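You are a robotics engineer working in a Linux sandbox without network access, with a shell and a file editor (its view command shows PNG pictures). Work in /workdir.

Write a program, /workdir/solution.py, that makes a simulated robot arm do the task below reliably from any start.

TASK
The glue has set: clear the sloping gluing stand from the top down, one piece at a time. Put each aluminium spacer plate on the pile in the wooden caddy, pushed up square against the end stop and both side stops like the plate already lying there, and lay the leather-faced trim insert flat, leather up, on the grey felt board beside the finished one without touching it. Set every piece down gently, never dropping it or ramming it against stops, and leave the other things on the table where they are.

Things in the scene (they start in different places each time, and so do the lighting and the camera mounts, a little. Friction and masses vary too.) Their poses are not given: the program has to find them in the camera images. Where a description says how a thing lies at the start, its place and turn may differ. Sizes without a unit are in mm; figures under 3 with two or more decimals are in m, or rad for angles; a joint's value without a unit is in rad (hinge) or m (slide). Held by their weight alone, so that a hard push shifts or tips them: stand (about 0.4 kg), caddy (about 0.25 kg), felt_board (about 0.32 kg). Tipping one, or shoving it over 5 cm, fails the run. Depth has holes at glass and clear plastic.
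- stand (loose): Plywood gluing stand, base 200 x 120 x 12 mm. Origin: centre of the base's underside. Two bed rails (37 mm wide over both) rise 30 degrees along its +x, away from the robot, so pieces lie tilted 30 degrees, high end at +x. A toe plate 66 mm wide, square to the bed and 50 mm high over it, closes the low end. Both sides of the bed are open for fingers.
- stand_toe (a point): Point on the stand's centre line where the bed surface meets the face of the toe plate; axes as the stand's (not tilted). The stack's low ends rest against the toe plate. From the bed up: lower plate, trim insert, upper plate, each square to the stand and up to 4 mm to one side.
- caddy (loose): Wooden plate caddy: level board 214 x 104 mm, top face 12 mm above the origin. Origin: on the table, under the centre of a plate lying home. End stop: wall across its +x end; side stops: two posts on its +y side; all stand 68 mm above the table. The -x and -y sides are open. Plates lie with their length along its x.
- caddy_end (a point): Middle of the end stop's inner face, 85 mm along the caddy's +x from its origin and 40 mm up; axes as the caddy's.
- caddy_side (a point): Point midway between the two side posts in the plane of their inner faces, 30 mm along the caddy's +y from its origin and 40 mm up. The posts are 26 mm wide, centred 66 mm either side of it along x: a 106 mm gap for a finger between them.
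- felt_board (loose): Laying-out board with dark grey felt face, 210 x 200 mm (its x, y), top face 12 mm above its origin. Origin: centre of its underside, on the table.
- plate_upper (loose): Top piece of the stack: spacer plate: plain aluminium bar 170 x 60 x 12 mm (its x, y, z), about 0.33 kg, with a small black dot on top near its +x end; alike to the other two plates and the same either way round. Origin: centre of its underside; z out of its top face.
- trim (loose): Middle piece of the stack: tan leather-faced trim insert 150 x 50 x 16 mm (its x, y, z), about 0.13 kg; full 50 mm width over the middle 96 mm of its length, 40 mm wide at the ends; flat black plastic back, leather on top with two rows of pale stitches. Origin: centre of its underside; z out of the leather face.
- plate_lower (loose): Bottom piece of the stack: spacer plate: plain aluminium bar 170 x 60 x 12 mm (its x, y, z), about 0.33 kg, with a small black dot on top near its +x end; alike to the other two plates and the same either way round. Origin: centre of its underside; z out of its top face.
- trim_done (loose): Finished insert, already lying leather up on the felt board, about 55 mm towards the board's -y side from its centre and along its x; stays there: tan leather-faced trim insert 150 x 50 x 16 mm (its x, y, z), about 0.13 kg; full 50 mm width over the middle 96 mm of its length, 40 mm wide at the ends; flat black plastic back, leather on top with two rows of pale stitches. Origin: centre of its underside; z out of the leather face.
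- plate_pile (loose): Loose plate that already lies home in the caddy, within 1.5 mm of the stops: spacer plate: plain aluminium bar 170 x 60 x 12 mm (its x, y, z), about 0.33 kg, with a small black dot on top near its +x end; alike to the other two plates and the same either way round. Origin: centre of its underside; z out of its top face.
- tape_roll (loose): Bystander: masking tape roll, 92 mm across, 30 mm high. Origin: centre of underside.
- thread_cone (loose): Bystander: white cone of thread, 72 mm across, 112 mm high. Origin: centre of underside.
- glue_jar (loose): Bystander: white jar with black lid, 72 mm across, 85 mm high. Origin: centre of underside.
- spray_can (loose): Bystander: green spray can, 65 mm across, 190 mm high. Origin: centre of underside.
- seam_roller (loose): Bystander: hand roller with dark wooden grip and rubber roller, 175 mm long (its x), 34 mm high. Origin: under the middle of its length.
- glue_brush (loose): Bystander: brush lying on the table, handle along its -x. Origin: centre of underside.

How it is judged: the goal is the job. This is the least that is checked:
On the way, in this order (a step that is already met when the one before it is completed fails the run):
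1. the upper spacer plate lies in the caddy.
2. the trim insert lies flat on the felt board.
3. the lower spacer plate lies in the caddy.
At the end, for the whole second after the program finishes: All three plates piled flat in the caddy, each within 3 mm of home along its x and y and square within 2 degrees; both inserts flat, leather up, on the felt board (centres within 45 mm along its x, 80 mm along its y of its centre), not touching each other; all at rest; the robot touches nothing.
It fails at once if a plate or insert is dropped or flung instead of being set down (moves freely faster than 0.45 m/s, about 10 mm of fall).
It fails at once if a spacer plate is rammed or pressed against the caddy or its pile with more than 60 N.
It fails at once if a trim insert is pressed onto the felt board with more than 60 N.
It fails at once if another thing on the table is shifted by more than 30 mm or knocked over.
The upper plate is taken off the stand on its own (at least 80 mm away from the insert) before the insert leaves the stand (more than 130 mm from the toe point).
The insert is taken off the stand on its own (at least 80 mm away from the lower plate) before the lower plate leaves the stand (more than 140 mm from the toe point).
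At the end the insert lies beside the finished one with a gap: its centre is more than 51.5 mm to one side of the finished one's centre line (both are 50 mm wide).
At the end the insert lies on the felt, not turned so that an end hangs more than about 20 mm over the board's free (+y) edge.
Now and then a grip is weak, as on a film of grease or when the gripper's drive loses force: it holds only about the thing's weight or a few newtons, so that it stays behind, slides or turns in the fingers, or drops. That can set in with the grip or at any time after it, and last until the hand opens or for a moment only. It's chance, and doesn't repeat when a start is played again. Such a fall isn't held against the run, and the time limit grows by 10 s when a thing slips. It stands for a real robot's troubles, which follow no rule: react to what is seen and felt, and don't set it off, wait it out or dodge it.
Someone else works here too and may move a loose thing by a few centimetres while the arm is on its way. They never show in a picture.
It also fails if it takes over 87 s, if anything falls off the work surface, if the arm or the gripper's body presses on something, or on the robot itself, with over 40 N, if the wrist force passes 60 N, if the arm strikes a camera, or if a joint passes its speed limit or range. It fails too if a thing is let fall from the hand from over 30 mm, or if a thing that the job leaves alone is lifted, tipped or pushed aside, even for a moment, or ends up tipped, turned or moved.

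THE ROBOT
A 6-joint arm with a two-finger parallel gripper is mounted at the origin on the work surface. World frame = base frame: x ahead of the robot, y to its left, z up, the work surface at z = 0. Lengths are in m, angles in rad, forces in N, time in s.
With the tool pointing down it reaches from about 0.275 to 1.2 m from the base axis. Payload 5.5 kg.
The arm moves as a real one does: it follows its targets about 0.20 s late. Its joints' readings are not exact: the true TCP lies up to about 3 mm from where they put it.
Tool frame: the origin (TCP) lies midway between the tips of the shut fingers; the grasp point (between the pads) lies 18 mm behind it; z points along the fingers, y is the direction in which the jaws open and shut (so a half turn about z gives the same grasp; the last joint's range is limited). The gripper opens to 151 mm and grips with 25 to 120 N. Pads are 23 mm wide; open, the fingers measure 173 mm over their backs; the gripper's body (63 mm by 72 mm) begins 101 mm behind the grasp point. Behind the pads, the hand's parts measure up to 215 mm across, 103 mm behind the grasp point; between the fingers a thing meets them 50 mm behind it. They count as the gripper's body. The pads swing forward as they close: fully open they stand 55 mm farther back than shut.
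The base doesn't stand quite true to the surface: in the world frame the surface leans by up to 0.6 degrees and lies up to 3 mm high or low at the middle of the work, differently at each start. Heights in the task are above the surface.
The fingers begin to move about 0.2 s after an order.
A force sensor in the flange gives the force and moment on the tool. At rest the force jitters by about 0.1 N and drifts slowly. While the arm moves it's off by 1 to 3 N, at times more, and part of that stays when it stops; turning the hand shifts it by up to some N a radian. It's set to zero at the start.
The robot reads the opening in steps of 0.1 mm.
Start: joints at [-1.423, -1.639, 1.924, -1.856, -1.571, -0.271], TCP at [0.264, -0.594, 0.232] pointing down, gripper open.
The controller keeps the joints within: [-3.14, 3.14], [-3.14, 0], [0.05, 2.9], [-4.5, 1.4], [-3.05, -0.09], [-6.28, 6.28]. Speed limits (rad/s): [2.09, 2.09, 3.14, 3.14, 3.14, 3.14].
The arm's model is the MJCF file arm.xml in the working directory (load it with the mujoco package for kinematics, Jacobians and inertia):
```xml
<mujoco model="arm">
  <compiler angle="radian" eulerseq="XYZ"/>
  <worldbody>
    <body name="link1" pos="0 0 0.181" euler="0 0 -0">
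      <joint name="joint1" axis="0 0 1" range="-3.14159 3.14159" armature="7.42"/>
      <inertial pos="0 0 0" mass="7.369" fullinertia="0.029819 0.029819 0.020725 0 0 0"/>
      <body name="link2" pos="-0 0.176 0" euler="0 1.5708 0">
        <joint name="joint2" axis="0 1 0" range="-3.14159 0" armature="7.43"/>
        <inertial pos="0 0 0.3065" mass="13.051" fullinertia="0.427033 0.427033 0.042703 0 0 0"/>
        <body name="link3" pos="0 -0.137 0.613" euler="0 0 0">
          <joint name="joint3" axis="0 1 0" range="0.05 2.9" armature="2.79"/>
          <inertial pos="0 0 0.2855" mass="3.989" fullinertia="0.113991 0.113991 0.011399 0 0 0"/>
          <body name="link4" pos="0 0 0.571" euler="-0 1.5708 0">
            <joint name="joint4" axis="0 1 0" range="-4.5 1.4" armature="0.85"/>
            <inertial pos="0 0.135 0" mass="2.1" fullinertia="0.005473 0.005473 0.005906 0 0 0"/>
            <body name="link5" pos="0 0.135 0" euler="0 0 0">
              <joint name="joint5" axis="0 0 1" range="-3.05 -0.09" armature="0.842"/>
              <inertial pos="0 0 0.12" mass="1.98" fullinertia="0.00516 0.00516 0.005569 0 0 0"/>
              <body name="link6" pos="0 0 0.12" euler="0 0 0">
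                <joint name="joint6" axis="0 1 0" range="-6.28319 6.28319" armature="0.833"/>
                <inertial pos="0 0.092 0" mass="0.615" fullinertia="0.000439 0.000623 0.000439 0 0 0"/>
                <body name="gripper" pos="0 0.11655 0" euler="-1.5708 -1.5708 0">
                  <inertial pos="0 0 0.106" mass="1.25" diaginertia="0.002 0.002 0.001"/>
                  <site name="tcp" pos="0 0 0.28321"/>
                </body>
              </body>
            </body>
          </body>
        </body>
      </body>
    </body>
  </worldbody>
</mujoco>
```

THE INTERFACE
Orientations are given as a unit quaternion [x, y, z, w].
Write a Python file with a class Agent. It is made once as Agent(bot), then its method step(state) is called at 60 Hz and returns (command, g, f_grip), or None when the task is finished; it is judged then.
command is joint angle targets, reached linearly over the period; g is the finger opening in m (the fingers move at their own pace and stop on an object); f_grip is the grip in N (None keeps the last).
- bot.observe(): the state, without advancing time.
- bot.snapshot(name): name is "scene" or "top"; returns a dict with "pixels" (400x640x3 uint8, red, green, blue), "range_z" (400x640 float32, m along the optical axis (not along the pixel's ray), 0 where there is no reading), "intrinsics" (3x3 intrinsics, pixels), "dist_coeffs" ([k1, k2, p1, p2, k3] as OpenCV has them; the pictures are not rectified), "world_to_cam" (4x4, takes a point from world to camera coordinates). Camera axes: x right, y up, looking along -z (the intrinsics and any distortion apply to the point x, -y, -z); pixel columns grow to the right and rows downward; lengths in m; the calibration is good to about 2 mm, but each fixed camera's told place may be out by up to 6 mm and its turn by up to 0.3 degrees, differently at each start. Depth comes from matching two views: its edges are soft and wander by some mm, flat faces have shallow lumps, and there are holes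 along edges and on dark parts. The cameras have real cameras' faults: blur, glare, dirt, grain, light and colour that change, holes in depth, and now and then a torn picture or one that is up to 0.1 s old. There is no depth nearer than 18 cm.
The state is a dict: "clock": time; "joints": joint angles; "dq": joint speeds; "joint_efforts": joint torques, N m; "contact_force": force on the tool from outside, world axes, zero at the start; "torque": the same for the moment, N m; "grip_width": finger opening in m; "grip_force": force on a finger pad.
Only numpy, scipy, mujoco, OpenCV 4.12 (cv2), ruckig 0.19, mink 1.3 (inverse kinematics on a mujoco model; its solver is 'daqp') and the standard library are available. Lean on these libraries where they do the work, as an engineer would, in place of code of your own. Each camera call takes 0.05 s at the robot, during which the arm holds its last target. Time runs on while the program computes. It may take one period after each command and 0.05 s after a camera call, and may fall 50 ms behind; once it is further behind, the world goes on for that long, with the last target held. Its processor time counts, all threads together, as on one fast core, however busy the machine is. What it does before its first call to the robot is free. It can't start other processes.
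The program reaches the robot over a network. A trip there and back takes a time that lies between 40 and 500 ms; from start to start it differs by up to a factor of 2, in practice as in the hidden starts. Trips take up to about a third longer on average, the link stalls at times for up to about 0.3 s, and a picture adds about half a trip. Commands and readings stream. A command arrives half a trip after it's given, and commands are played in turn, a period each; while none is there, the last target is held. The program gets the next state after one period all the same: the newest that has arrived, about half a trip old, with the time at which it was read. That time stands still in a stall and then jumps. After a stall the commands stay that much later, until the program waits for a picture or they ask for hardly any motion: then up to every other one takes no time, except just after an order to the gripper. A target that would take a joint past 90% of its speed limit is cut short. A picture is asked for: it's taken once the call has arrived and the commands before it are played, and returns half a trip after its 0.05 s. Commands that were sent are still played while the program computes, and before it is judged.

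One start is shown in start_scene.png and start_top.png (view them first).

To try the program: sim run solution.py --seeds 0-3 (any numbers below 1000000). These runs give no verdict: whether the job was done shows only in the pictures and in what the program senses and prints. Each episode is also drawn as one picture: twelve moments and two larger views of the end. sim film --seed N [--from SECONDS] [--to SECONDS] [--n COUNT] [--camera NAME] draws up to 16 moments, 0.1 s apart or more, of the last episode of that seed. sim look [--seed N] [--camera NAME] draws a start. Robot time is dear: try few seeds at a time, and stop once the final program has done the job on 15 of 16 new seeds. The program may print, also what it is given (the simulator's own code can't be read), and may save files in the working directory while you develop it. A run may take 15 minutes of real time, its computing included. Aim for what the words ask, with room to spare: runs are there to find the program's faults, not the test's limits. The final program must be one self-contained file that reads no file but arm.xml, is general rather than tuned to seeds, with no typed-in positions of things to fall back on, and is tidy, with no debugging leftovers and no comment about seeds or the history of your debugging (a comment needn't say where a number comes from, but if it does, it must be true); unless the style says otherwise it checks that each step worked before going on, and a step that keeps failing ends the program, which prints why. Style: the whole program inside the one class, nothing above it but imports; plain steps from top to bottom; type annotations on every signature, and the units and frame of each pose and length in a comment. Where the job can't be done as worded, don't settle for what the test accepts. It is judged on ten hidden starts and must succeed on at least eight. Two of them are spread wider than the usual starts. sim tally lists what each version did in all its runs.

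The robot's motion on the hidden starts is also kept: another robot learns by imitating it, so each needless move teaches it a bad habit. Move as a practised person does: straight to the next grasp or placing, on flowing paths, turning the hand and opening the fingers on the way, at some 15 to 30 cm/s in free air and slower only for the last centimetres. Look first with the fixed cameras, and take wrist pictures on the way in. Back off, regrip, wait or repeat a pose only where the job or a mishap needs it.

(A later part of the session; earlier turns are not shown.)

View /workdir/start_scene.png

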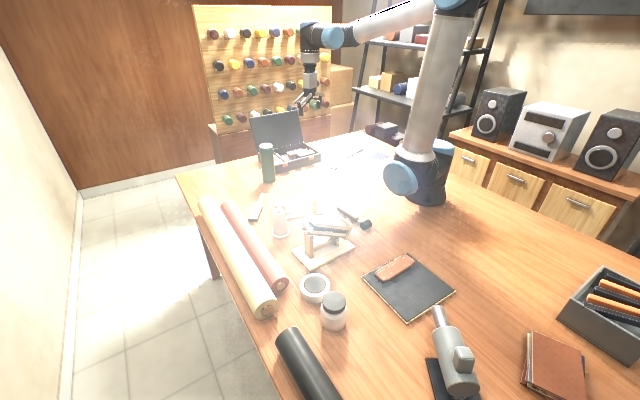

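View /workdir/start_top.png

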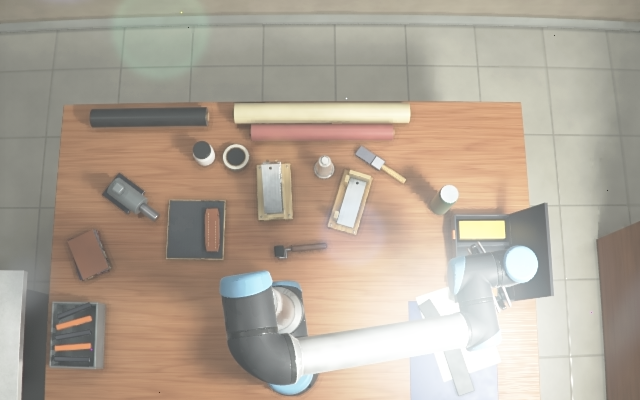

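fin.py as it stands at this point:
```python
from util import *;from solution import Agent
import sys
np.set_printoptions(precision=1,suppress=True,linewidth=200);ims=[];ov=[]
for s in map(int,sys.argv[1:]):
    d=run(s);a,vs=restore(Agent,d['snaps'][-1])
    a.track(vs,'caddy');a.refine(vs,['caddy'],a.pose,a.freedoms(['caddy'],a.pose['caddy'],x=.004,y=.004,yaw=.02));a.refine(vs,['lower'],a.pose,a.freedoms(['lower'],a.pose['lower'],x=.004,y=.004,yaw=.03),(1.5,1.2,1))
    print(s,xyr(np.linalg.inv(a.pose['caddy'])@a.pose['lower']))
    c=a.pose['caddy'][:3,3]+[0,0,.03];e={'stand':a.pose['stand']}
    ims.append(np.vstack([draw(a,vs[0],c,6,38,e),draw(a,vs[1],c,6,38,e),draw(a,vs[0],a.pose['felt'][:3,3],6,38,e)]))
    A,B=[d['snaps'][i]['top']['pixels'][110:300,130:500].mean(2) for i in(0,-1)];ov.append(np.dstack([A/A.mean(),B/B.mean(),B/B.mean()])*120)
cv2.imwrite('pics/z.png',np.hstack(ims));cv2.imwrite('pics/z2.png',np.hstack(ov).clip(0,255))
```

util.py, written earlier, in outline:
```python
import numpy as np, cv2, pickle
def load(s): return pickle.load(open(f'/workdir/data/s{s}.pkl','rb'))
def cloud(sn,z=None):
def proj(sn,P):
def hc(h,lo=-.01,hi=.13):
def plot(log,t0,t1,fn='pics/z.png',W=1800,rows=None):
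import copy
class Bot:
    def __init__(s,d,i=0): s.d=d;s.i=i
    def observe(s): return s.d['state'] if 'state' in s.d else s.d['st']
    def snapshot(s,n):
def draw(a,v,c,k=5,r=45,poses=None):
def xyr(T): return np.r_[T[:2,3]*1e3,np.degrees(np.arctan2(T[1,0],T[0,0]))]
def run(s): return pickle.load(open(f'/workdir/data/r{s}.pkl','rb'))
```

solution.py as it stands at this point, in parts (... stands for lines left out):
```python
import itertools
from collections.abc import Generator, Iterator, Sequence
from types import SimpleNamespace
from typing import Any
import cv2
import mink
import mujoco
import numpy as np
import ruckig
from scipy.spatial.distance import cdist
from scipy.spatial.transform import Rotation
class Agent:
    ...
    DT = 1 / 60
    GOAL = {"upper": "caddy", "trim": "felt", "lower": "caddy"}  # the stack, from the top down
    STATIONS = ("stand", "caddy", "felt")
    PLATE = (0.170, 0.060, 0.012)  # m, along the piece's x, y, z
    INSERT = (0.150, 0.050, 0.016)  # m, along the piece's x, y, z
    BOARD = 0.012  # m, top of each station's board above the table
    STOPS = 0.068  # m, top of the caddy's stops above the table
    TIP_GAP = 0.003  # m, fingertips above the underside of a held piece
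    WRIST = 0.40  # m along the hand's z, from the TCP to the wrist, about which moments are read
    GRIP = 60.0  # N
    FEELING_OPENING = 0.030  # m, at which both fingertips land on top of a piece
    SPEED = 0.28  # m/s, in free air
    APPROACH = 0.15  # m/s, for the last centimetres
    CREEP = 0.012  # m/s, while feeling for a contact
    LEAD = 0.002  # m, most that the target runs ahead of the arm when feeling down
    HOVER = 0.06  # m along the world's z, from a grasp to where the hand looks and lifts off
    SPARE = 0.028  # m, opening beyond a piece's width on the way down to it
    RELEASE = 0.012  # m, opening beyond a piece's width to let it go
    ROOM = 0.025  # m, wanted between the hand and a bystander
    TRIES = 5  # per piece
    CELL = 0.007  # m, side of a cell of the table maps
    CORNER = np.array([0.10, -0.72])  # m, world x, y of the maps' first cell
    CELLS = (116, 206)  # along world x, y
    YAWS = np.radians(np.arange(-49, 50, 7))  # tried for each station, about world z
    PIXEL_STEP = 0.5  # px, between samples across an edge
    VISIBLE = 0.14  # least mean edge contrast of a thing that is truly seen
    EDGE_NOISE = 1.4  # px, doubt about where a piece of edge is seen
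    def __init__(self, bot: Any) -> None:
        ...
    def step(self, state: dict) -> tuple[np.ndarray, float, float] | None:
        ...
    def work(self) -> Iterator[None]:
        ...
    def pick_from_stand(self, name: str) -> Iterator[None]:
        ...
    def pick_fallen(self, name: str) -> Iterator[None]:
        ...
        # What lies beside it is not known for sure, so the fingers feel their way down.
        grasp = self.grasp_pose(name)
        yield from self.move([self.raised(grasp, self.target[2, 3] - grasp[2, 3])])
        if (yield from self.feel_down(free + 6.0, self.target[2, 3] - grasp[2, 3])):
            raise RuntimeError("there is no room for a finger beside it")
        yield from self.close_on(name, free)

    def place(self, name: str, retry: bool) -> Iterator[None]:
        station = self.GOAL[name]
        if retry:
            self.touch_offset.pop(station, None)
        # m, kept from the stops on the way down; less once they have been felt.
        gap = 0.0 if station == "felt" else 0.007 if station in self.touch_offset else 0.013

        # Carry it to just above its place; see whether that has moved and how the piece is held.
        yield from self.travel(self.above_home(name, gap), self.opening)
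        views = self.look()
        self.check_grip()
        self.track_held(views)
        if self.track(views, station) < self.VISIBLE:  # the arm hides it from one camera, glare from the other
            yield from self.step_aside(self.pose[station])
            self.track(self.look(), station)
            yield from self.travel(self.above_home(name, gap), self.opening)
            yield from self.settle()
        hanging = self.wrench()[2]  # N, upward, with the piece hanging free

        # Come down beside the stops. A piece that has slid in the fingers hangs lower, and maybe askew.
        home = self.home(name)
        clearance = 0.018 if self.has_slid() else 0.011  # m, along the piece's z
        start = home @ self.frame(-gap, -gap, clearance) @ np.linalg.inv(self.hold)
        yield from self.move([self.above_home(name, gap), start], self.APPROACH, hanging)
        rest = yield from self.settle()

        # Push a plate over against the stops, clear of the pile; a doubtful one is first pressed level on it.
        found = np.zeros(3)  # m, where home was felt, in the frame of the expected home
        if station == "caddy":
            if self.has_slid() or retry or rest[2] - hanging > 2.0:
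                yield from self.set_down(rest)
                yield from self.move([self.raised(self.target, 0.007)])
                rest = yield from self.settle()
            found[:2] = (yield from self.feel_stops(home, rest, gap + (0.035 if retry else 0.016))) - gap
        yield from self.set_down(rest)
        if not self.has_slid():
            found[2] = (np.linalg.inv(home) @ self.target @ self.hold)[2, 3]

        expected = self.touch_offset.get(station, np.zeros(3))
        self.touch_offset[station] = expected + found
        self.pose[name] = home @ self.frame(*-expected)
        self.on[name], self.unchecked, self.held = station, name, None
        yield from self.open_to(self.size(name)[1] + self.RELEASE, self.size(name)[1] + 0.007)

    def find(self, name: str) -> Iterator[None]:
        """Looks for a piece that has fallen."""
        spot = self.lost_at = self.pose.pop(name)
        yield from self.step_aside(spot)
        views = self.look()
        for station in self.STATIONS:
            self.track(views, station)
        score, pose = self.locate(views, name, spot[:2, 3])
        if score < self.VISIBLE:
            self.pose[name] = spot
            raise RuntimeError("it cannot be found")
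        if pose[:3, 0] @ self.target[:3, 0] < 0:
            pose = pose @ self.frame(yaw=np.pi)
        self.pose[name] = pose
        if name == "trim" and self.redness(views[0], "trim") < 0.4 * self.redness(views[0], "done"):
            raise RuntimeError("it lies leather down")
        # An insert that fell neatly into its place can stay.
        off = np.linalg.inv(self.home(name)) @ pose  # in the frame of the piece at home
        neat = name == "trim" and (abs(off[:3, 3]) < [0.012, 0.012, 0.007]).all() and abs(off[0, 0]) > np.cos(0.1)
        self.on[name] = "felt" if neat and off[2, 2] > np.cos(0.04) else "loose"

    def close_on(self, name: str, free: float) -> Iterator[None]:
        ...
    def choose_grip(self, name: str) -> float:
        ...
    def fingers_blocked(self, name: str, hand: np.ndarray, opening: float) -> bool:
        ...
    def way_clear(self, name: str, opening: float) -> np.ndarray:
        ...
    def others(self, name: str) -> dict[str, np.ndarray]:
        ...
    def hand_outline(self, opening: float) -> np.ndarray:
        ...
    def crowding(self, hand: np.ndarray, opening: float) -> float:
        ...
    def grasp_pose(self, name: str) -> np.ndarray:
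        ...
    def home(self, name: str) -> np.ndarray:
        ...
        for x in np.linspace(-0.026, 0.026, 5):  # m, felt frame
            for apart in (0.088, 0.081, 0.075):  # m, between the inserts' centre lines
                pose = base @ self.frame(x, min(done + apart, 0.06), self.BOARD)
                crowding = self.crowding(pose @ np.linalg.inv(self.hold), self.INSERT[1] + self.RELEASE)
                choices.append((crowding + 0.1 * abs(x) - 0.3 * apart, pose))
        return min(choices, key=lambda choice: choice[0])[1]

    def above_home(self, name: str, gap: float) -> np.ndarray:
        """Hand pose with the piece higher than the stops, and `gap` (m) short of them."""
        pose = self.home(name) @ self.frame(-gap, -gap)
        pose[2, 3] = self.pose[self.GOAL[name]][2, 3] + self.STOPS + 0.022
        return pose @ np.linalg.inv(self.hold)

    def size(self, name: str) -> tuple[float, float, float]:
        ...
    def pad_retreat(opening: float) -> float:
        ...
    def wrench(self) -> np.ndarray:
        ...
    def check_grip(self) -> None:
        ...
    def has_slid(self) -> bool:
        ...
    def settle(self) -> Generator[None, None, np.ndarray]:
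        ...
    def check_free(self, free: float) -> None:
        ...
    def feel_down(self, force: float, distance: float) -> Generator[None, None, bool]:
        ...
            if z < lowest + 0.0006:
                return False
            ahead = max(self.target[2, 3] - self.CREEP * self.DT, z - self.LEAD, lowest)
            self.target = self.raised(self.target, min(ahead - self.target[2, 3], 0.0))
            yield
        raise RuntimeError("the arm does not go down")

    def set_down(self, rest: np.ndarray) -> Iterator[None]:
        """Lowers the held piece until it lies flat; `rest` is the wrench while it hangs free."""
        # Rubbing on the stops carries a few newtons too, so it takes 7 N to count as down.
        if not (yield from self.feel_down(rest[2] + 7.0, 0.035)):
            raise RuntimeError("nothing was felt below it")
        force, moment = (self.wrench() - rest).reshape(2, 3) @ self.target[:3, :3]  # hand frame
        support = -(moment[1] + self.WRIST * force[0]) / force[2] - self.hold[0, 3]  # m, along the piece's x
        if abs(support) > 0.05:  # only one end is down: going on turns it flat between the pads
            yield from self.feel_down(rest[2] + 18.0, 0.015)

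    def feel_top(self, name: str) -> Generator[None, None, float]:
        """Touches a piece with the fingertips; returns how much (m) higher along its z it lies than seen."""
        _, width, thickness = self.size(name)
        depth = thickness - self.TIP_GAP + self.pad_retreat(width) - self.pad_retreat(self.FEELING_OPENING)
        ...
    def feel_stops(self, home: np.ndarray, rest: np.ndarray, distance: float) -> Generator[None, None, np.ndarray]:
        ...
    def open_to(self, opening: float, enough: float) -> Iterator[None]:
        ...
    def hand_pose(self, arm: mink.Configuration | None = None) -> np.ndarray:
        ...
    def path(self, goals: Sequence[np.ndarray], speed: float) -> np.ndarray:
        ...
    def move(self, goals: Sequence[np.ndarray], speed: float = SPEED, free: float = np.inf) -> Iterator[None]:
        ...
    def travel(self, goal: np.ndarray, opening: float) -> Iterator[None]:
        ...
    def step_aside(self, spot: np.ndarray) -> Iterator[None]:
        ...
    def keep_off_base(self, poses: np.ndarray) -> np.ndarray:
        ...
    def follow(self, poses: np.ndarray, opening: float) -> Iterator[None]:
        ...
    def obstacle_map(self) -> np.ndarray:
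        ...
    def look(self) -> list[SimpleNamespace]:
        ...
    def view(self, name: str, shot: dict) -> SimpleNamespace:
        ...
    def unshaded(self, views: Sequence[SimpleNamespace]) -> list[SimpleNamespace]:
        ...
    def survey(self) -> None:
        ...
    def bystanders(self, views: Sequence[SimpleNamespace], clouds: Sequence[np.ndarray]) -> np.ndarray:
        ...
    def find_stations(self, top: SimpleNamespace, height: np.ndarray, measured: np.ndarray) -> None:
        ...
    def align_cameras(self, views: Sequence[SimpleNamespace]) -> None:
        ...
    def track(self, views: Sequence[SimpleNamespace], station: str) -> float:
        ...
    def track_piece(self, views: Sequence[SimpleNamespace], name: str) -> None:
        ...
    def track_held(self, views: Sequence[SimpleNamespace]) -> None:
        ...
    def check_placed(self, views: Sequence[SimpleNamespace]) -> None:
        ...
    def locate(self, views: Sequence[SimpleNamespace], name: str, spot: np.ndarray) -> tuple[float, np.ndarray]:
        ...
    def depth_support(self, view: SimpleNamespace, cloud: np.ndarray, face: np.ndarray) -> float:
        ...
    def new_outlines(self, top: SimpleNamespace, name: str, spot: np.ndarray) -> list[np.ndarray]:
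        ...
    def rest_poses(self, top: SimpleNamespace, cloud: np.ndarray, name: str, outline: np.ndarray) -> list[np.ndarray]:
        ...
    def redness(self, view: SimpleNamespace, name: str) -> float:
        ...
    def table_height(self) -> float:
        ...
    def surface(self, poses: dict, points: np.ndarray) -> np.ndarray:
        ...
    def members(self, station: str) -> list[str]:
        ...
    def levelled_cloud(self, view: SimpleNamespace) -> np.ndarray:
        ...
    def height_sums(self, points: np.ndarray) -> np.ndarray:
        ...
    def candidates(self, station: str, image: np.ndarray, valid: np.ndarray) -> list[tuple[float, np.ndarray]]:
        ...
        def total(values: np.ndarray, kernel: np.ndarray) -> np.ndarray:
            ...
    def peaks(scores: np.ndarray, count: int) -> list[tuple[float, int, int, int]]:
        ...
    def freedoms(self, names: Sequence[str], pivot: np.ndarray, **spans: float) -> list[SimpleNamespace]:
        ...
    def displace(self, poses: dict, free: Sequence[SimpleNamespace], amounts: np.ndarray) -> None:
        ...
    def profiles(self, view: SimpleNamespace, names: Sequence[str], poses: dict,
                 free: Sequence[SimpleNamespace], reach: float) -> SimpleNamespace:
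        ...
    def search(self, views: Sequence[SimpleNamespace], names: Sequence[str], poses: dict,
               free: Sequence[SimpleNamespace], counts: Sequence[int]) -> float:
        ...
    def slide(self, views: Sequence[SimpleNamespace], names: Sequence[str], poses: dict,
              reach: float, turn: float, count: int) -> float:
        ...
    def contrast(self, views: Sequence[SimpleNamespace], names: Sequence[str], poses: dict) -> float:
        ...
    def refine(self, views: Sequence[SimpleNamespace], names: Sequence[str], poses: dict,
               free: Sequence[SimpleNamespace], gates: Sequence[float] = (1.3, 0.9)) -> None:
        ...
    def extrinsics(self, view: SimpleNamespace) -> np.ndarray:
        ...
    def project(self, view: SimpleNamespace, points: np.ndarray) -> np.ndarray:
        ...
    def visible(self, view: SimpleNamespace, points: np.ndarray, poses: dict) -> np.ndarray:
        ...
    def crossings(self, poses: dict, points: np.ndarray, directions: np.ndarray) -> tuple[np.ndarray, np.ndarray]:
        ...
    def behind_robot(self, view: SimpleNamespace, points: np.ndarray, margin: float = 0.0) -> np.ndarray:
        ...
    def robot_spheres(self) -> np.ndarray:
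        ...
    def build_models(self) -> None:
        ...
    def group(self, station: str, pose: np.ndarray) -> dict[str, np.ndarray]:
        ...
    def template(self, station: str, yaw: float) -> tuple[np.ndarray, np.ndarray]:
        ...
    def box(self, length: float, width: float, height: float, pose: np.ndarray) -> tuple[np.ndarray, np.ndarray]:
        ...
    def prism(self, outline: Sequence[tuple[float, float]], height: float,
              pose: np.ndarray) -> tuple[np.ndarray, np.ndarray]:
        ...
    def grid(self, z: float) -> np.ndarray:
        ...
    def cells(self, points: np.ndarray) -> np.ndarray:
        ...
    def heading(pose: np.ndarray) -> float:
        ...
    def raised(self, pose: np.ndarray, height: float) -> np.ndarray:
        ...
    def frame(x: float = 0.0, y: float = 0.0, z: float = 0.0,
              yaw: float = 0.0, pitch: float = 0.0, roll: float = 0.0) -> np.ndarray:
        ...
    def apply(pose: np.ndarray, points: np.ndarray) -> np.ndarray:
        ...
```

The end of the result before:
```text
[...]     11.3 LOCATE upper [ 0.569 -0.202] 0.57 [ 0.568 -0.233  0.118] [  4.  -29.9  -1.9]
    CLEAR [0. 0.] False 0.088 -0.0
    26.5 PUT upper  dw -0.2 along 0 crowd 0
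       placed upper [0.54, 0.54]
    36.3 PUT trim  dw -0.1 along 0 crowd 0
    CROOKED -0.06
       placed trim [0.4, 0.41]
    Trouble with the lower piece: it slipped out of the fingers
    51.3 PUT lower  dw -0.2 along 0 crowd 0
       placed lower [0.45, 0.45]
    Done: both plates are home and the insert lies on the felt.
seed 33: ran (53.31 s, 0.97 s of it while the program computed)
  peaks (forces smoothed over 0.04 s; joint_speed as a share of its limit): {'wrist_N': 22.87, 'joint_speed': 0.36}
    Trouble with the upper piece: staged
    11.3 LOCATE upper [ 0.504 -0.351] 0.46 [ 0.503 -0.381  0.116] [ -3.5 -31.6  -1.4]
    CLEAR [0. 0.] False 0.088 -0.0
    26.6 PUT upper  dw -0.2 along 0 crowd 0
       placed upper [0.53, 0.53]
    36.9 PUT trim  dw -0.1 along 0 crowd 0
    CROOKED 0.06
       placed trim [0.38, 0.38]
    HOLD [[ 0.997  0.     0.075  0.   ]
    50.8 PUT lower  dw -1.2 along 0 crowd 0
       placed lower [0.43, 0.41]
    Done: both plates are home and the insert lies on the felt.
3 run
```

```bash
cd /workdir && export OPENBLAS_NUM_THREADS=1 && python fin.py 30 31 33 && python - <<'E'
from util import *
d=run(30);plot(d['log'],43,73)
import shutil;shutil.copy('pics/z.png','pics/z3.png')
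E
python fin.py 30 31 33 >/dev/null
```

View /workdir/pics/z.png

View /workdir/pics/z3.png

```text
30 [-0.5 -1.9  0.2]
31 [ 0.2 -1.8  0.4]
33 [ 0.1 -1.2  0.1]
[ WARN:0@1.277] global loadsave.cpp:1063 imwrite_ Unsupported depth image for selected encoder is fallbacked to CV_8U.
[ WARN:0@1.159] global loadsave.cpp:1063 imwrite_ Unsupported depth image for selected encoder is fallbacked to CV_8U.
```

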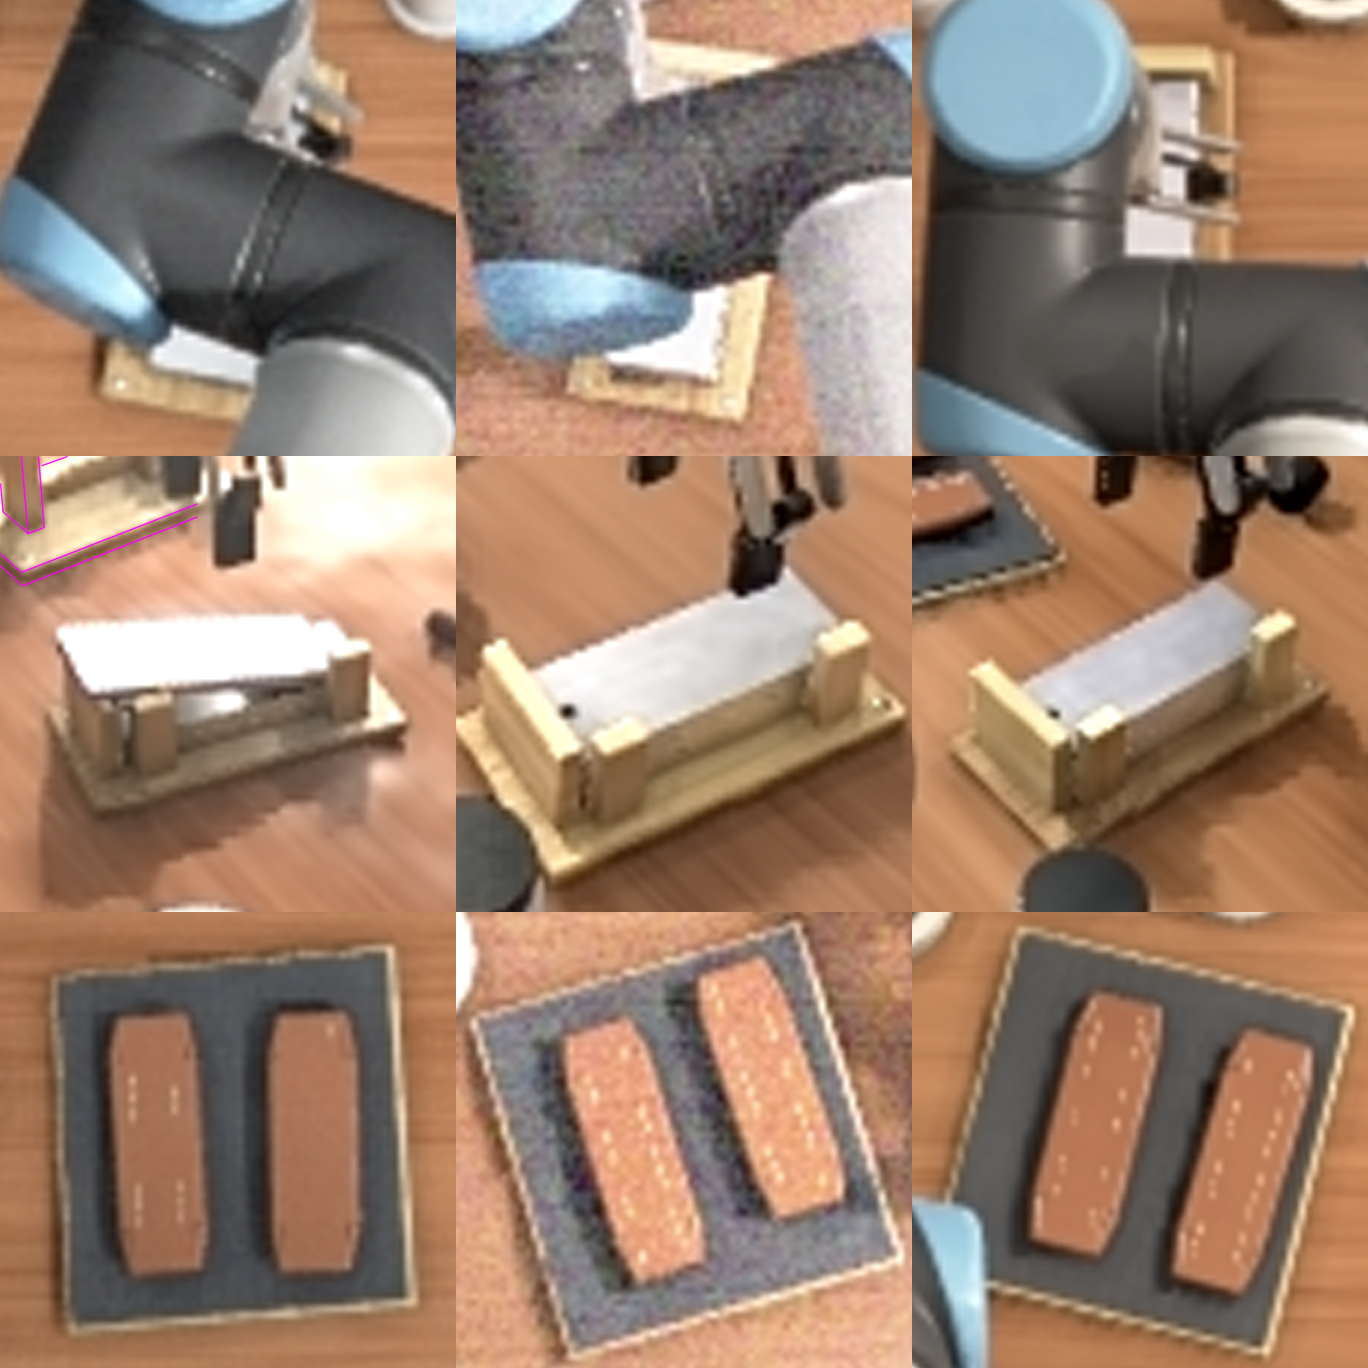

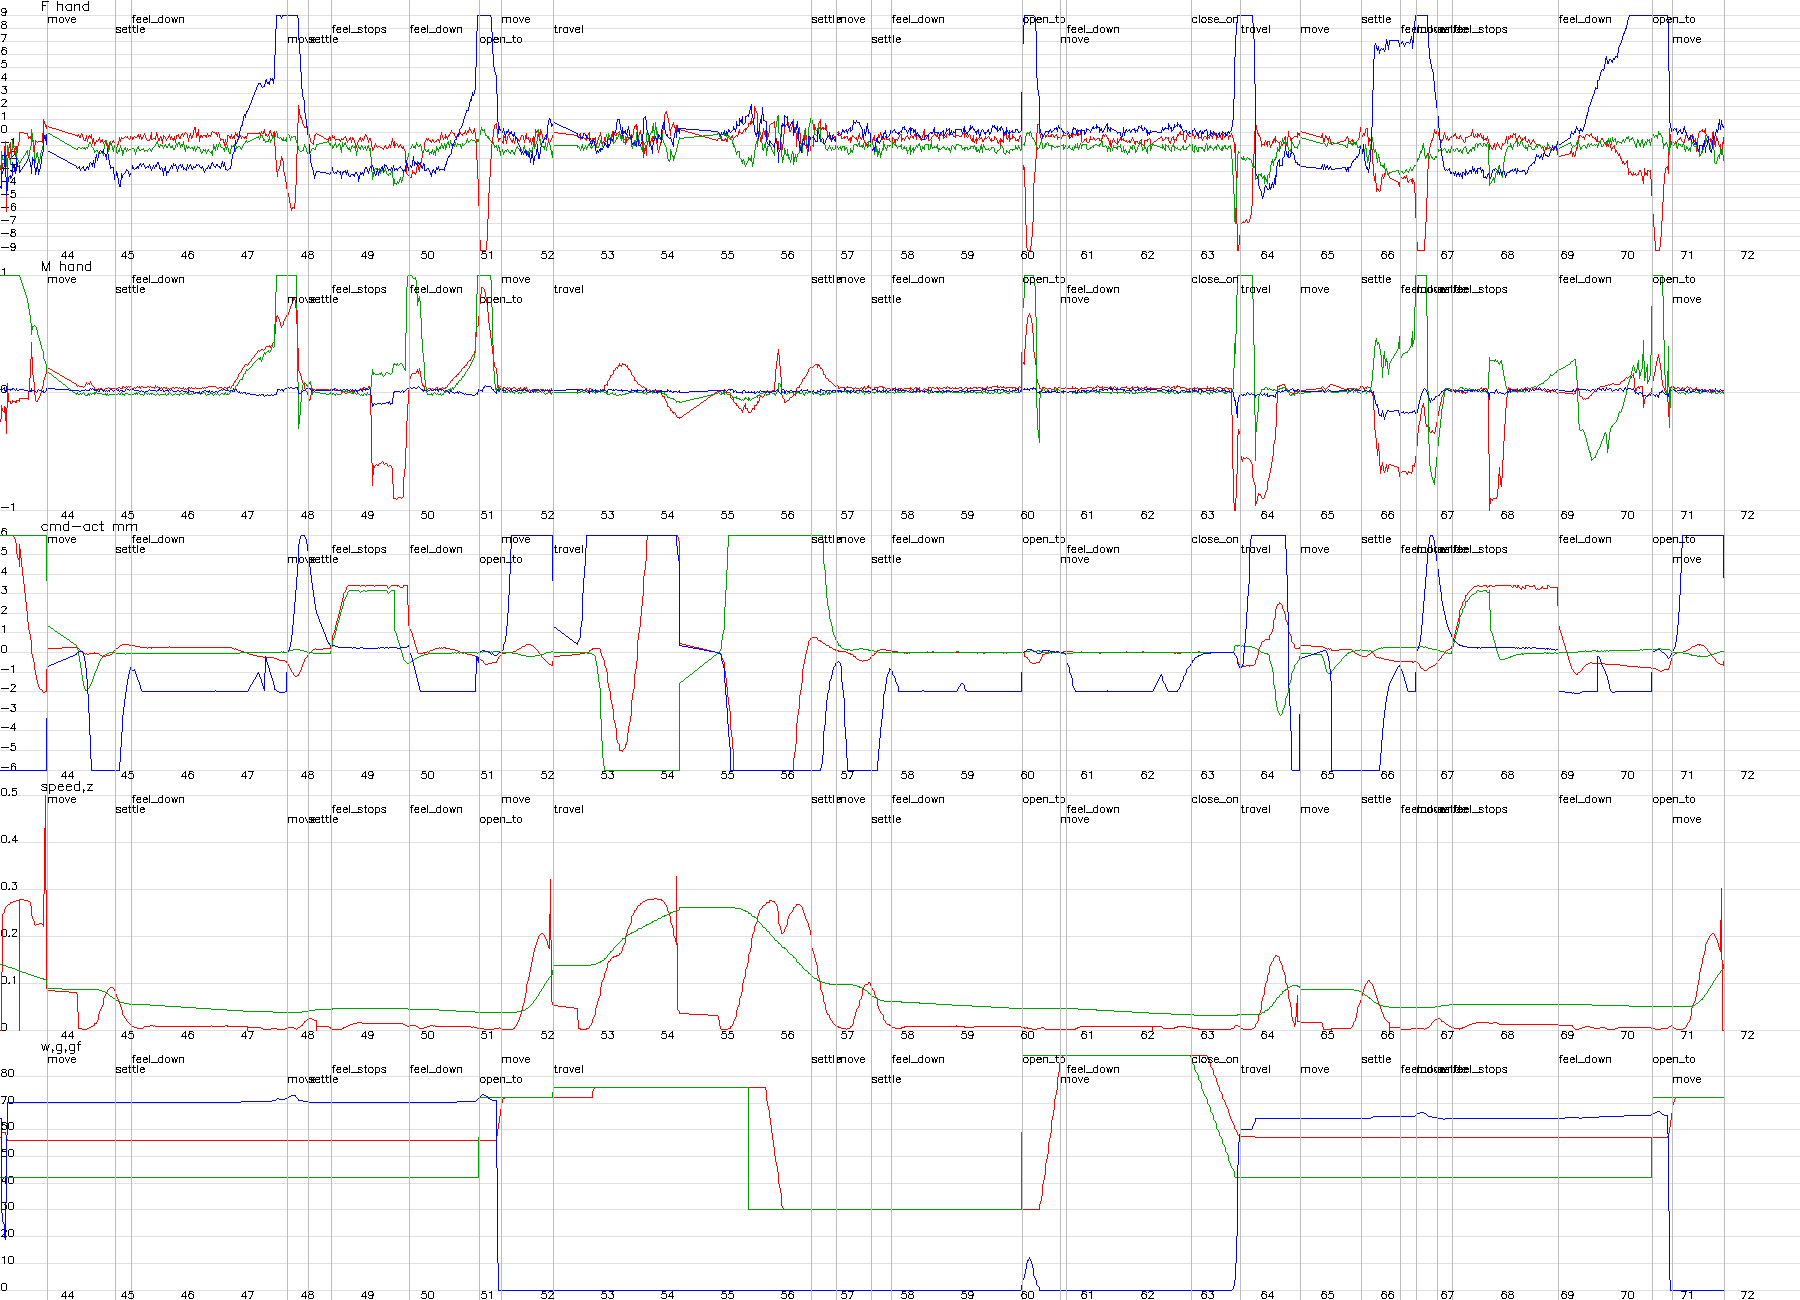

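```bash
cd /workdir && export OPENBLAS_NUM_THREADS=1 && grep -n -A60 'seed 30' log.txt | grep -e track -e PUT -e placed -e LOC -e HOLD | head -40; cat > t8.py <<'E'
from util import *;from solution import Agent
import sys
d=run(int(sys.argv[1]));ims=[]
for sn in d['snaps'][-5:]:
    a,vs=restore(Agent,sn);c=a.pose['caddy'][:3,3]+[0,0,.03]
    print(sn['st']['clock'],sn['on'],xyr(a.pose['caddy']).round(1));s=a.track(vs,'caddy');print('  ->',s,xyr(a.pose['caddy']).round(1))
    e={'stand':a.pose['stand']}
    ims.append(np.vstack([draw(a,vs[0],c,5,38),draw(a,vs[1],c,5,38),draw(a,vs[1],c,5,38,e)]))
cv2.imwrite('pics/z.png',np.hstack(ims))
E
python t8.py 30
```

View /workdir/pics/z.png

```text
5-    2.8 track stand [-0.3  0. ] -0.2 [0.38]
8-    11.3 track stand [1.6 1.3] 0.3 [0.23, 0.23, 0.25, 0.21, 0.25, 0.09, 0.08, 0.11, 0.12, 0.14, 0.13, 0.08, 0.1, 0.07, 0.1, 0.11, 0.13, 0.07, 0.08, 0.09, 0.09]
9-    11.3 track caddy [ 0.  -0.1] 0.0 [0.42]
10-    11.3 track felt [-0.1 -0. ] -0.0 [0.5]
11-    11.3 LOCATE upper [ 0.479 -0.277] 0.56 [ 0.476 -0.304  0.117] [  7.8 -29.6   1.2]
13-    21.7 track caddy [-0.4 -1.8] 0.3 [0.2, 0.2, 0.21, 0.16, 0.1, 0.12, 0.09, 0.09, 0.09, 0.1, 0.15, 0.11, 0.07, 0.06, 0.11, 0.11, 0.1, 0.11, 0.08, 0.1]
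14-    26.0 PUT upper {'stand': [0.0, 0.0, -3.2], 'caddy': [4.6, 1.7, 3.7]} dw -0.3 along 0 crowd 0
15-    28.3 track caddy [3.7 4.8] 0.4 [0.31]
16-       placed upper [0.35, 0.34]
17-    28.3 track stand [ 0.4 -1.7] 0.0 [0.31]
19-    33.4 track felt [-0.1  0.8] 0.0 [0.49]
20-    36.7 PUT trim {'stand': [0.0, 0.0, -3.2], 'caddy': [4.6, 1.7, 3.7], 'felt': [0.0, 0.0, -0.9]} dw -0.1 along 0 crowd 0
22-    40.4 track felt [-0.3 -0.3] 0.2 [0.49]
23-       placed trim [0.35, 0.37]
24-    40.4 track stand [0.1 1.2] -0.2 [0.32]
26-    44.2 track caddy [-0.4 -2.1] 0.2 [0.24, 0.22, 0.24, 0.21, 0.21, 0.15, 0.16, 0.09, 0.1, 0.15, 0.12, 0.11, 0.11, 0.09, 0.08, 0.14, 0.16, 0.11, 0.14, 0.07, 0.08]
29-    51.4 PUT lower {'stand': [0.0, 0.0, -3.2], 'caddy': [7.8, 2.6, 3.7], 'felt': [0.0, 0.0, -0.9]} dw -2.2 along 0 crowd 0
30-    52.5 track caddy [3.3 4.4] 0.5 [0.17, 0.22, 0.22, 0.19, 0.21, 0.08, 0.08, 0.12, 0.13, 0.08, 0.07, 0.05, 0.05, 0.07, 0.08, 0.12, 0.12, 0.07, 0.09, 0.11, 0.11]
31-       placed lower [0.09, 0.31]
33-    54.6 track stand [-0.7 -3.1] -1.1 [0.28]
34-    54.6 track caddy [0.2 1.6] 0.1 [0.35]
35-    54.6 track felt [-0.2 -0.1] 0.1 [0.48]
36-    54.6 LOCATE lower [ 0.547 -0.037] 0.62 [ 0.545 -0.036  0.039] [-11.3  -0.2  -0.2]
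38-    64.9 track caddy [-0.1 -1.1] 0.2 [0.23, 0.18, 0.18, 0.1, 0.13, 0.1, 0.11, 0.1, 0.1, 0.09, 0.05, 0.09, 0.09, 0.14, 0.13, 0.11, 0.11, 0.07, 0.1]
40-    70.9 PUT lower {'stand': [0.0, 0.0, -3.2], 'caddy': [18.3, 0.1, 16.6], 'felt': [0.0, 0.0, -0.9]} dw -0.3 along 0 crowd 0
41-    72.0 track caddy [2.4 2.3] 0.0 [0.26]
42-       placed lower [0.18, 0.19]
48-    3.4 track stand [-0.3  0.2] -0.2 [0.4]
51-    11.3 track stand [ 2.  -0.2] -0.2 [0.29]
52-    11.3 track caddy [-0.1 -0.1] 0.0 [0.45]
53-    11.3 track felt [-0.  -0.2] 0.1 [0.5]
54-    11.3 LOCATE upper [ 0.569 -0.202] 0.57 [ 0.568 -0.233  0.118] [  4.  -29.9  -1.9]
56-    22.2 track caddy [-0.5 -0.2] -0.1 [0.35]
57-    26.5 PUT upper {'stand': [0.0, 0.0, 0.2], 'caddy': [1.4, 3.4, 1.2]} dw -0.2 along 0 crowd 0
58-    29.6 track caddy [2.4 3.3] -0.4 [0.42]
59-       placed upper [0.54, 0.54]
60-    29.6 track stand [-0.1 -0.6] 0.1 [0.33]
44.1667 {'lower': 'hand', 'trim': 'felt', 'upper': 'caddy', 'pile': 'caddy', 'done': 'felt'} [543.5 -39.1 -12.6]
  -> 0.23693370378231884 [542.7 -41.1 -12.4]
52.5 {'lower': 'caddy', 'trim': 'felt', 'upper': 'caddy', 'pile': 'caddy', 'done': 'felt'} [542.7 -41.1 -12.4]
  -> 0.2237859786088086 [546.8 -37.4 -11.9]
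54.5833 {'lower': 'lost', 'trim': 'felt', 'upper': 'caddy', 'pile': 'caddy', 'done': 'felt'} [546.8 -37.4 -11.9]
  -> 0.35262806821773296 [547.4 -35.9 -11.8]
64.9333 {'lower': 'hand', 'trim': 'felt', 'upper': 'caddy', 'pile': 'caddy', 'done': 'felt'} [547.4 -35.9 -11.8]
  -> 0.22747360723016183 [547.  -36.9 -11.6]
71.9833 {'lower': 'caddy', 'trim': 'felt', 'upper': 'caddy', 'pile': 'caddy', 'done': 'felt'} [547.  -36.9 -11.6]
  -> 0.2626275728552701 [549.8 -35.1 -11.6]
```

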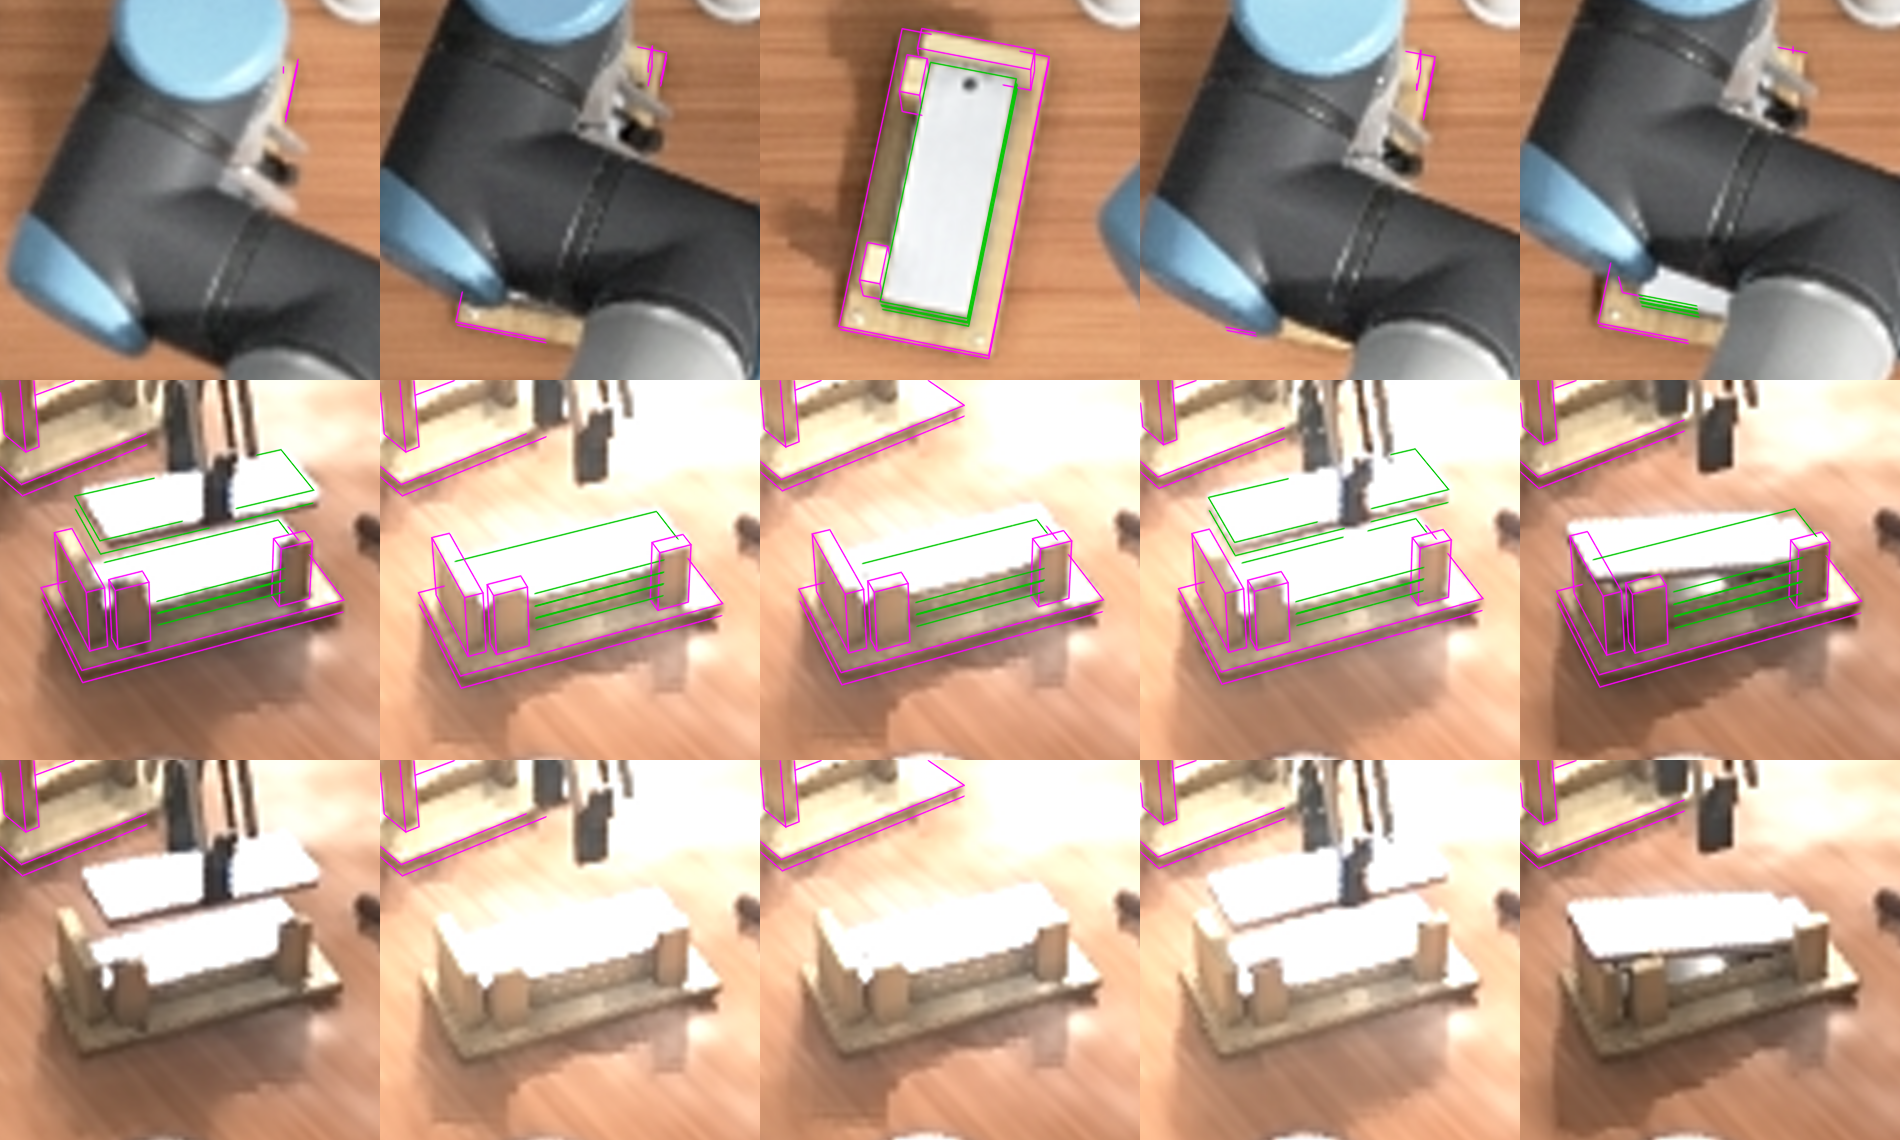

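```bash
cd /workdir && export OPENBLAS_NUM_THREADS=1 && cat > t9.py <<'E'
from util import *;from solution import Agent
import sys,glob,re
np.set_printoptions(precision=1,suppress=True)
for s in sorted(int(re.findall(r'\d+',f)[0]) for f in glob.glob('data/r[0-9]*.pkl')):
    d=run(s);out=[];prev={}
    try:
      for sn in d['snaps']:
        for n,g in Agent.GOAL.items():
            if sn['on'].get(n)==g and prev.get(n)=='hand':
                a,vs=restore(Agent,sn);a.track(vs,g);st,mv=dict(a.pose),dict(a.pose)
                sc=a.slide(vs,[n],st,.012 if n=='trim' else .004,.035,9);m=a.slide(vs,[n],mv,.024,.2,19)
                T=a.pose[n]@a.frame(z=a.size(n)[2]);cl=a.levelled_cloud(vs[1]);cl[:,2]+=a.table_height()
                out.append('%s %.2f %.2f d%.1f'%(n,sc,m,a.depth_support(vs[1],cl,T)))
        prev=sn['on']
    except KeyError: continue
    print(s,' | '.join(out))
E
python t9.py
```

```text
1 
2 upper 0.49 0.47 d0.8 | trim 0.47 0.47 d0.7 | lower 0.39 0.39 d0.8
3 upper 0.46 0.44 d0.5 | trim 0.43 0.45 d0.8 | lower 0.30 0.24 d0.2
4 upper 0.41 0.41 d0.9 | trim 0.38 0.38 d0.2 | lower 0.30 0.34 d0.9
5 upper 0.33 0.32 d0.8 | trim 0.32 0.30 d0.9 | lower 0.19 0.29 d0.7
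6 upper 0.52 0.49 d0.8 | trim 0.35 0.34 d1.0 | lower 0.32 0.30 d0.7
7 upper 0.47 0.47 d0.9 | trim 0.38 0.39 d0.9 | lower 0.43 0.40 d0.9
8 upper 0.52 0.52 d0.8 | trim 0.32 0.36 d0.9 | lower 0.30 0.30 d0.8
9 upper 0.51 0.51 d0.9 | trim 0.41 0.38 d0.9 | lower 0.38 0.38 d0.9
10 upper 0.51 0.51 d0.9 | trim 0.38 0.43 d0.8 | lower 0.38 0.38 d1.0
11 upper 0.22 0.22 d0.0 | trim 0.38 0.39 d0.9 | lower 0.20 0.27 d0.5
12 upper 0.50 0.47 d0.8 | trim 0.41 0.45 d0.6 | lower 0.15 0.19 d0.9
13 upper 0.48 0.48 d0.8 | trim 0.47 0.47 d0.9 | lower 0.31 0.31 d0.9
14 upper 0.36 0.35 d0.6 | trim 0.45 0.48 d0.7 | lower 0.20 0.22 d0.3
15 upper 0.52 0.52 d0.8 | trim 0.47 0.47 d0.9 | lower 0.44 0.31 d0.8
16 upper 0.55 0.53 d0.9 | trim 0.47 0.47 d0.9 | lower 0.34 0.33 d0.9
17 upper 0.55 0.55 d0.8 | trim 0.42 0.42 d0.9 | lower 0.34 0.34 d0.8
18 upper 0.36 0.34 d0.6 | trim 0.34 0.36 d0.9 | lower 0.35 0.36 d0.7
19 upper 0.50 0.52 d0.8 | trim 0.49 0.46 d0.9 | lower 0.28 0.28 d0.8
20 upper 0.50 0.51 d0.7 | trim 0.39 0.41 d0.9 | lower 0.35 0.35 d0.6
21 upper 0.55 0.54 d0.7 | trim 0.34 0.35 d0.9 | lower 0.39 0.39 d0.8
22 upper 0.56 0.55 d0.9 | trim 0.42 0.42 d0.9 | lower 0.47 0.47 d0.9
23 upper 0.50 0.50 d0.9 | trim 0.41 0.41 d0.8 | lower 0.42 0.42 d0.9
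24 upper 0.44 0.42 d1.0 | trim 0.41 0.43 d0.7 | lower 0.39 0.30 d1.0
25 upper 0.47 0.47 d0.9 | trim 0.47 0.47 d0.4 | lower 0.46 0.35 d0.6
27 upper 0.42 0.42 d0.9 | trim 0.40 0.44 d0.4 | lower 0.37 0.37 d0.9
28 upper 0.58 0.56 d0.8 | trim 0.40 0.40 d0.9 | lower 0.35 0.35 d0.9
29 upper 0.49 0.49 d0.9 | trim 0.37 0.42 d0.4 | lower 0.42 0.42 d0.9
30 upper 0.35 0.34 d0.8 | trim 0.35 0.37 d0.9 | lower 0.09 0.31 d0.8 | lower 0.18 0.19 d0.3
31 upper 0.54 0.54 d0.9 | trim 0.40 0.41 d0.9 | lower 0.45 0.45 d0.9
32 upper 0.42 0.41 d0.6 | trim 0.38 0.39 d0.9 | lower 0.21 0.19 d0.4
33 upper 0.53 0.53 d0.9 | trim 0.38 0.38 d0.9 | lower 0.43 0.41 d0.9
```

```bash
cd /workdir && export OPENBLAS_NUM_THREADS=1 && python - <<'E'
t=open('solution.py').read()
def rep(a,b):
    global t
    assert t.count(a)==1,a
    t=t.replace(a,b)
i=t.index("    def place(");j=t.index("    def find(")
t=t[:i]+'''    def place(self, name: str, retry: bool) -> Iterator[None]:
        station = self.GOAL[name]

        # Carry it to just above its place; see whether that has moved and how the piece is held.
        yield from self.travel(self.above_home(name, self.stop_gap(station, retry)), self.opening)
        views = self.look()
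        self.check_grip()
        self.track_held(views)
        doubtful = retry or self.has_slid() or self.last_rest[0] == "loose"  # it may be held otherwise than before
        if doubtful:
            self.touch_offset.pop(station, None)
        gap = self.stop_gap(station, retry)  # m
        if self.track(views, station) < self.VISIBLE:  # the arm hides it from one camera, glare from the other
            yield from self.step_aside(self.pose[station])
            self.track(self.look(), station)
            yield from self.travel(self.above_home(name, gap), self.opening)
            yield from self.settle()
        hanging = self.wrench()[2]  # N, upward, with the piece hanging free

        # Come down beside the stops. A piece that has slid in the fingers hangs lower, and maybe askew.
        home = self.home(name)
        clearance = 0.018 if self.has_slid() else 0.011  # m, along the piece's z
        start = home @ self.frame(-gap, -gap, clearance) @ np.linalg.inv(self.hold)
        yield from self.move([self.above_home(name, gap), start], self.APPROACH, hanging)
        rest = yield from self.settle()

        # Push a plate over against the stops, clear of the pile; one that may be askew is first pressed level on it.
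        found = np.zeros(3)  # m, where home was felt, in the frame of the expected home
        if station == "caddy":
            if self.has_slid() or retry or rest[2] - hanging > 2.0:
                yield from self.set_down(home, rest, retry)
                yield from self.move([self.raised(self.target, 0.007)])
                rest = yield from self.settle()
            found[:2] = (yield from self.feel_stops(home, rest, gap + (0.035 if doubtful else 0.016))) - gap
        found[2] = yield from self.set_down(home, rest, retry)

        # Let go. What was felt shortens the next search, if the piece was held as usual.
        expected = self.touch_offset.pop(station, np.zeros(3))
        if not (doubtful or self.has_slid()):
            self.touch_offset[station] = expected + found
        self.pose[name] = home @ self.frame(*-expected)
        self.on[name], self.unchecked, self.held = station, name, None
        yield from self.open_to(self.size(name)[1] + self.RELEASE, self.size(name)[1] + 0.007)

'''+t[j:]
rep('''        # An insert that fell neatly into its place can stay.
        off = np.linalg.inv(self.home(name)) @ pose  # in the frame of the piece at home
        neat = name == "trim" and (abs(off[:3, 3]) < [0.012, 0.012, 0.007]).all() and abs(off[0, 0]) > np.cos(0.1)
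        self.on[name] = "felt" if neat and off[2, 2] > np.cos(0.04) else "loose"
''','''
        # A piece that turns out to lie in its place can stay.
        offset = self.touch_offset.get(self.GOAL[name], np.zeros(3))
        off = np.linalg.inv(self.home(name) @ self.frame(*-offset)) @ pose  # in the frame of the piece at home
        reach, turn = (0.012, 0.1) if name == "trim" else (0.003, 0.03)  # m, rad
        neat = (abs(off[:3, 3]) < [reach, reach, 0.007]).all() and abs(off[0, 0]) > np.cos(turn)
        self.on[name] = self.GOAL[name] if neat and off[2, 2] > np.cos(0.04) else "loose"
''')
rep('''    def above_home(''','''    def stop_gap(self, station: str, retry: bool) -> float:
        """Distance (m) to keep from the caddy's stops on the way down; less once they have been felt."""
        if station != "caddy":
            return 0.0
        return 0.018 if retry else 0.007 if station in self.touch_offset else 0.013

    def above_home(''')
rep('''    def set_down(self, rest: np.ndarray) -> Iterator[None]:
        """Lowers the held piece until it lies flat; `rest` is the wrench while it hangs free."""
''','''    def set_down(self, home: np.ndarray, rest: np.ndarray, retry: bool) -> Generator[None, None, float]:
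        """Lowers the held piece until it lies flat; returns how far (m) above `home` that is.

        `rest` is the wrench while it hangs free.
        """
''')
rep('''            yield from self.feel_down(rest[2] + 18.0, 0.015)
''','''            yield from self.feel_down(rest[2] + 18.0, 0.015)
        rise = float((np.linalg.inv(home) @ self.target @ self.hold)[2, 3])
        if rise > (0.016 if retry else 0.010):  # if it stops that high twice, it merely hangs low in the fingers
            raise RuntimeError("it has come down on top of something")
        return rise
''')
open('solution.py','w').write(t)
E
awk 'length>120' solution.py; cat > t10.py <<'E'
from util import *;from solution import Agent
import sys
for s in map(int,sys.argv[1:]):
    d=run(s);sn=[x for x in d['snaps'] if x['on'].get('lower')=='lost'][0] if s==30 else d['snaps'][-1]
    a,vs=restore(Agent,sn);a.first_view=a.view('top',d['snaps'][0]['top']);a.last_rest=sn['rest'];a.clutter=np.zeros((0,3));a.on['lower']='lost';a.pose.pop('lower',0);a.touch_offset={}
    for st in a.STATIONS:a.track(vs,st)
    sc,T=a.locate(vs,'lower',a.home('lower')[:2,3]);o=np.linalg.inv(a.home('lower'))@T;print(s,round(sc,2),(o[:3,3]*1e3).round(1),round(np.degrees(np.arcsin(o[1,0])),1),round(np.degrees(np.arccos(o[2,2])),1))
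E
python t10.py 30 12 13 14 15 16 17 18 19
```

```text
30 0.61 [17.5  1.7 -4.1] -0.1 14.3
12 0.18 [-7.9  3.5 -0. ] -1.3 nan
13 0.54 [ 0.1 -2.6 -0. ] -0.3 0.0
14 0.29 [-7.2 -5.8  0. ] 2.0 nan
15 0.56 [-0.   2.7  0. ] -0.0 0.0
16 0.78 [-1.9 -0.3  0. ] -0.3 0.0
17 0.79 [-2.3  0.9 -0.4] 0.1 0.2
18 0.59 [21.9  2.1 -5. ] 0.2 16.5
19 0.78 [-1.2  0.9  0. ] -0.0 nan
/workdir/t10.py:7: RuntimeWarning: invalid value encountered in arccos
  sc,T=a.locate(vs,'lower',a.home('lower')[:2,3]);o=np.linalg.inv(a.home('lower'))@T;print(s,round(sc,2),(o[:3,3]*1e3).round(1),round(np.degrees(np.arcsin(o[1,0])),1),round(np.degrees(np.arccos(o[2,2])),1))
```

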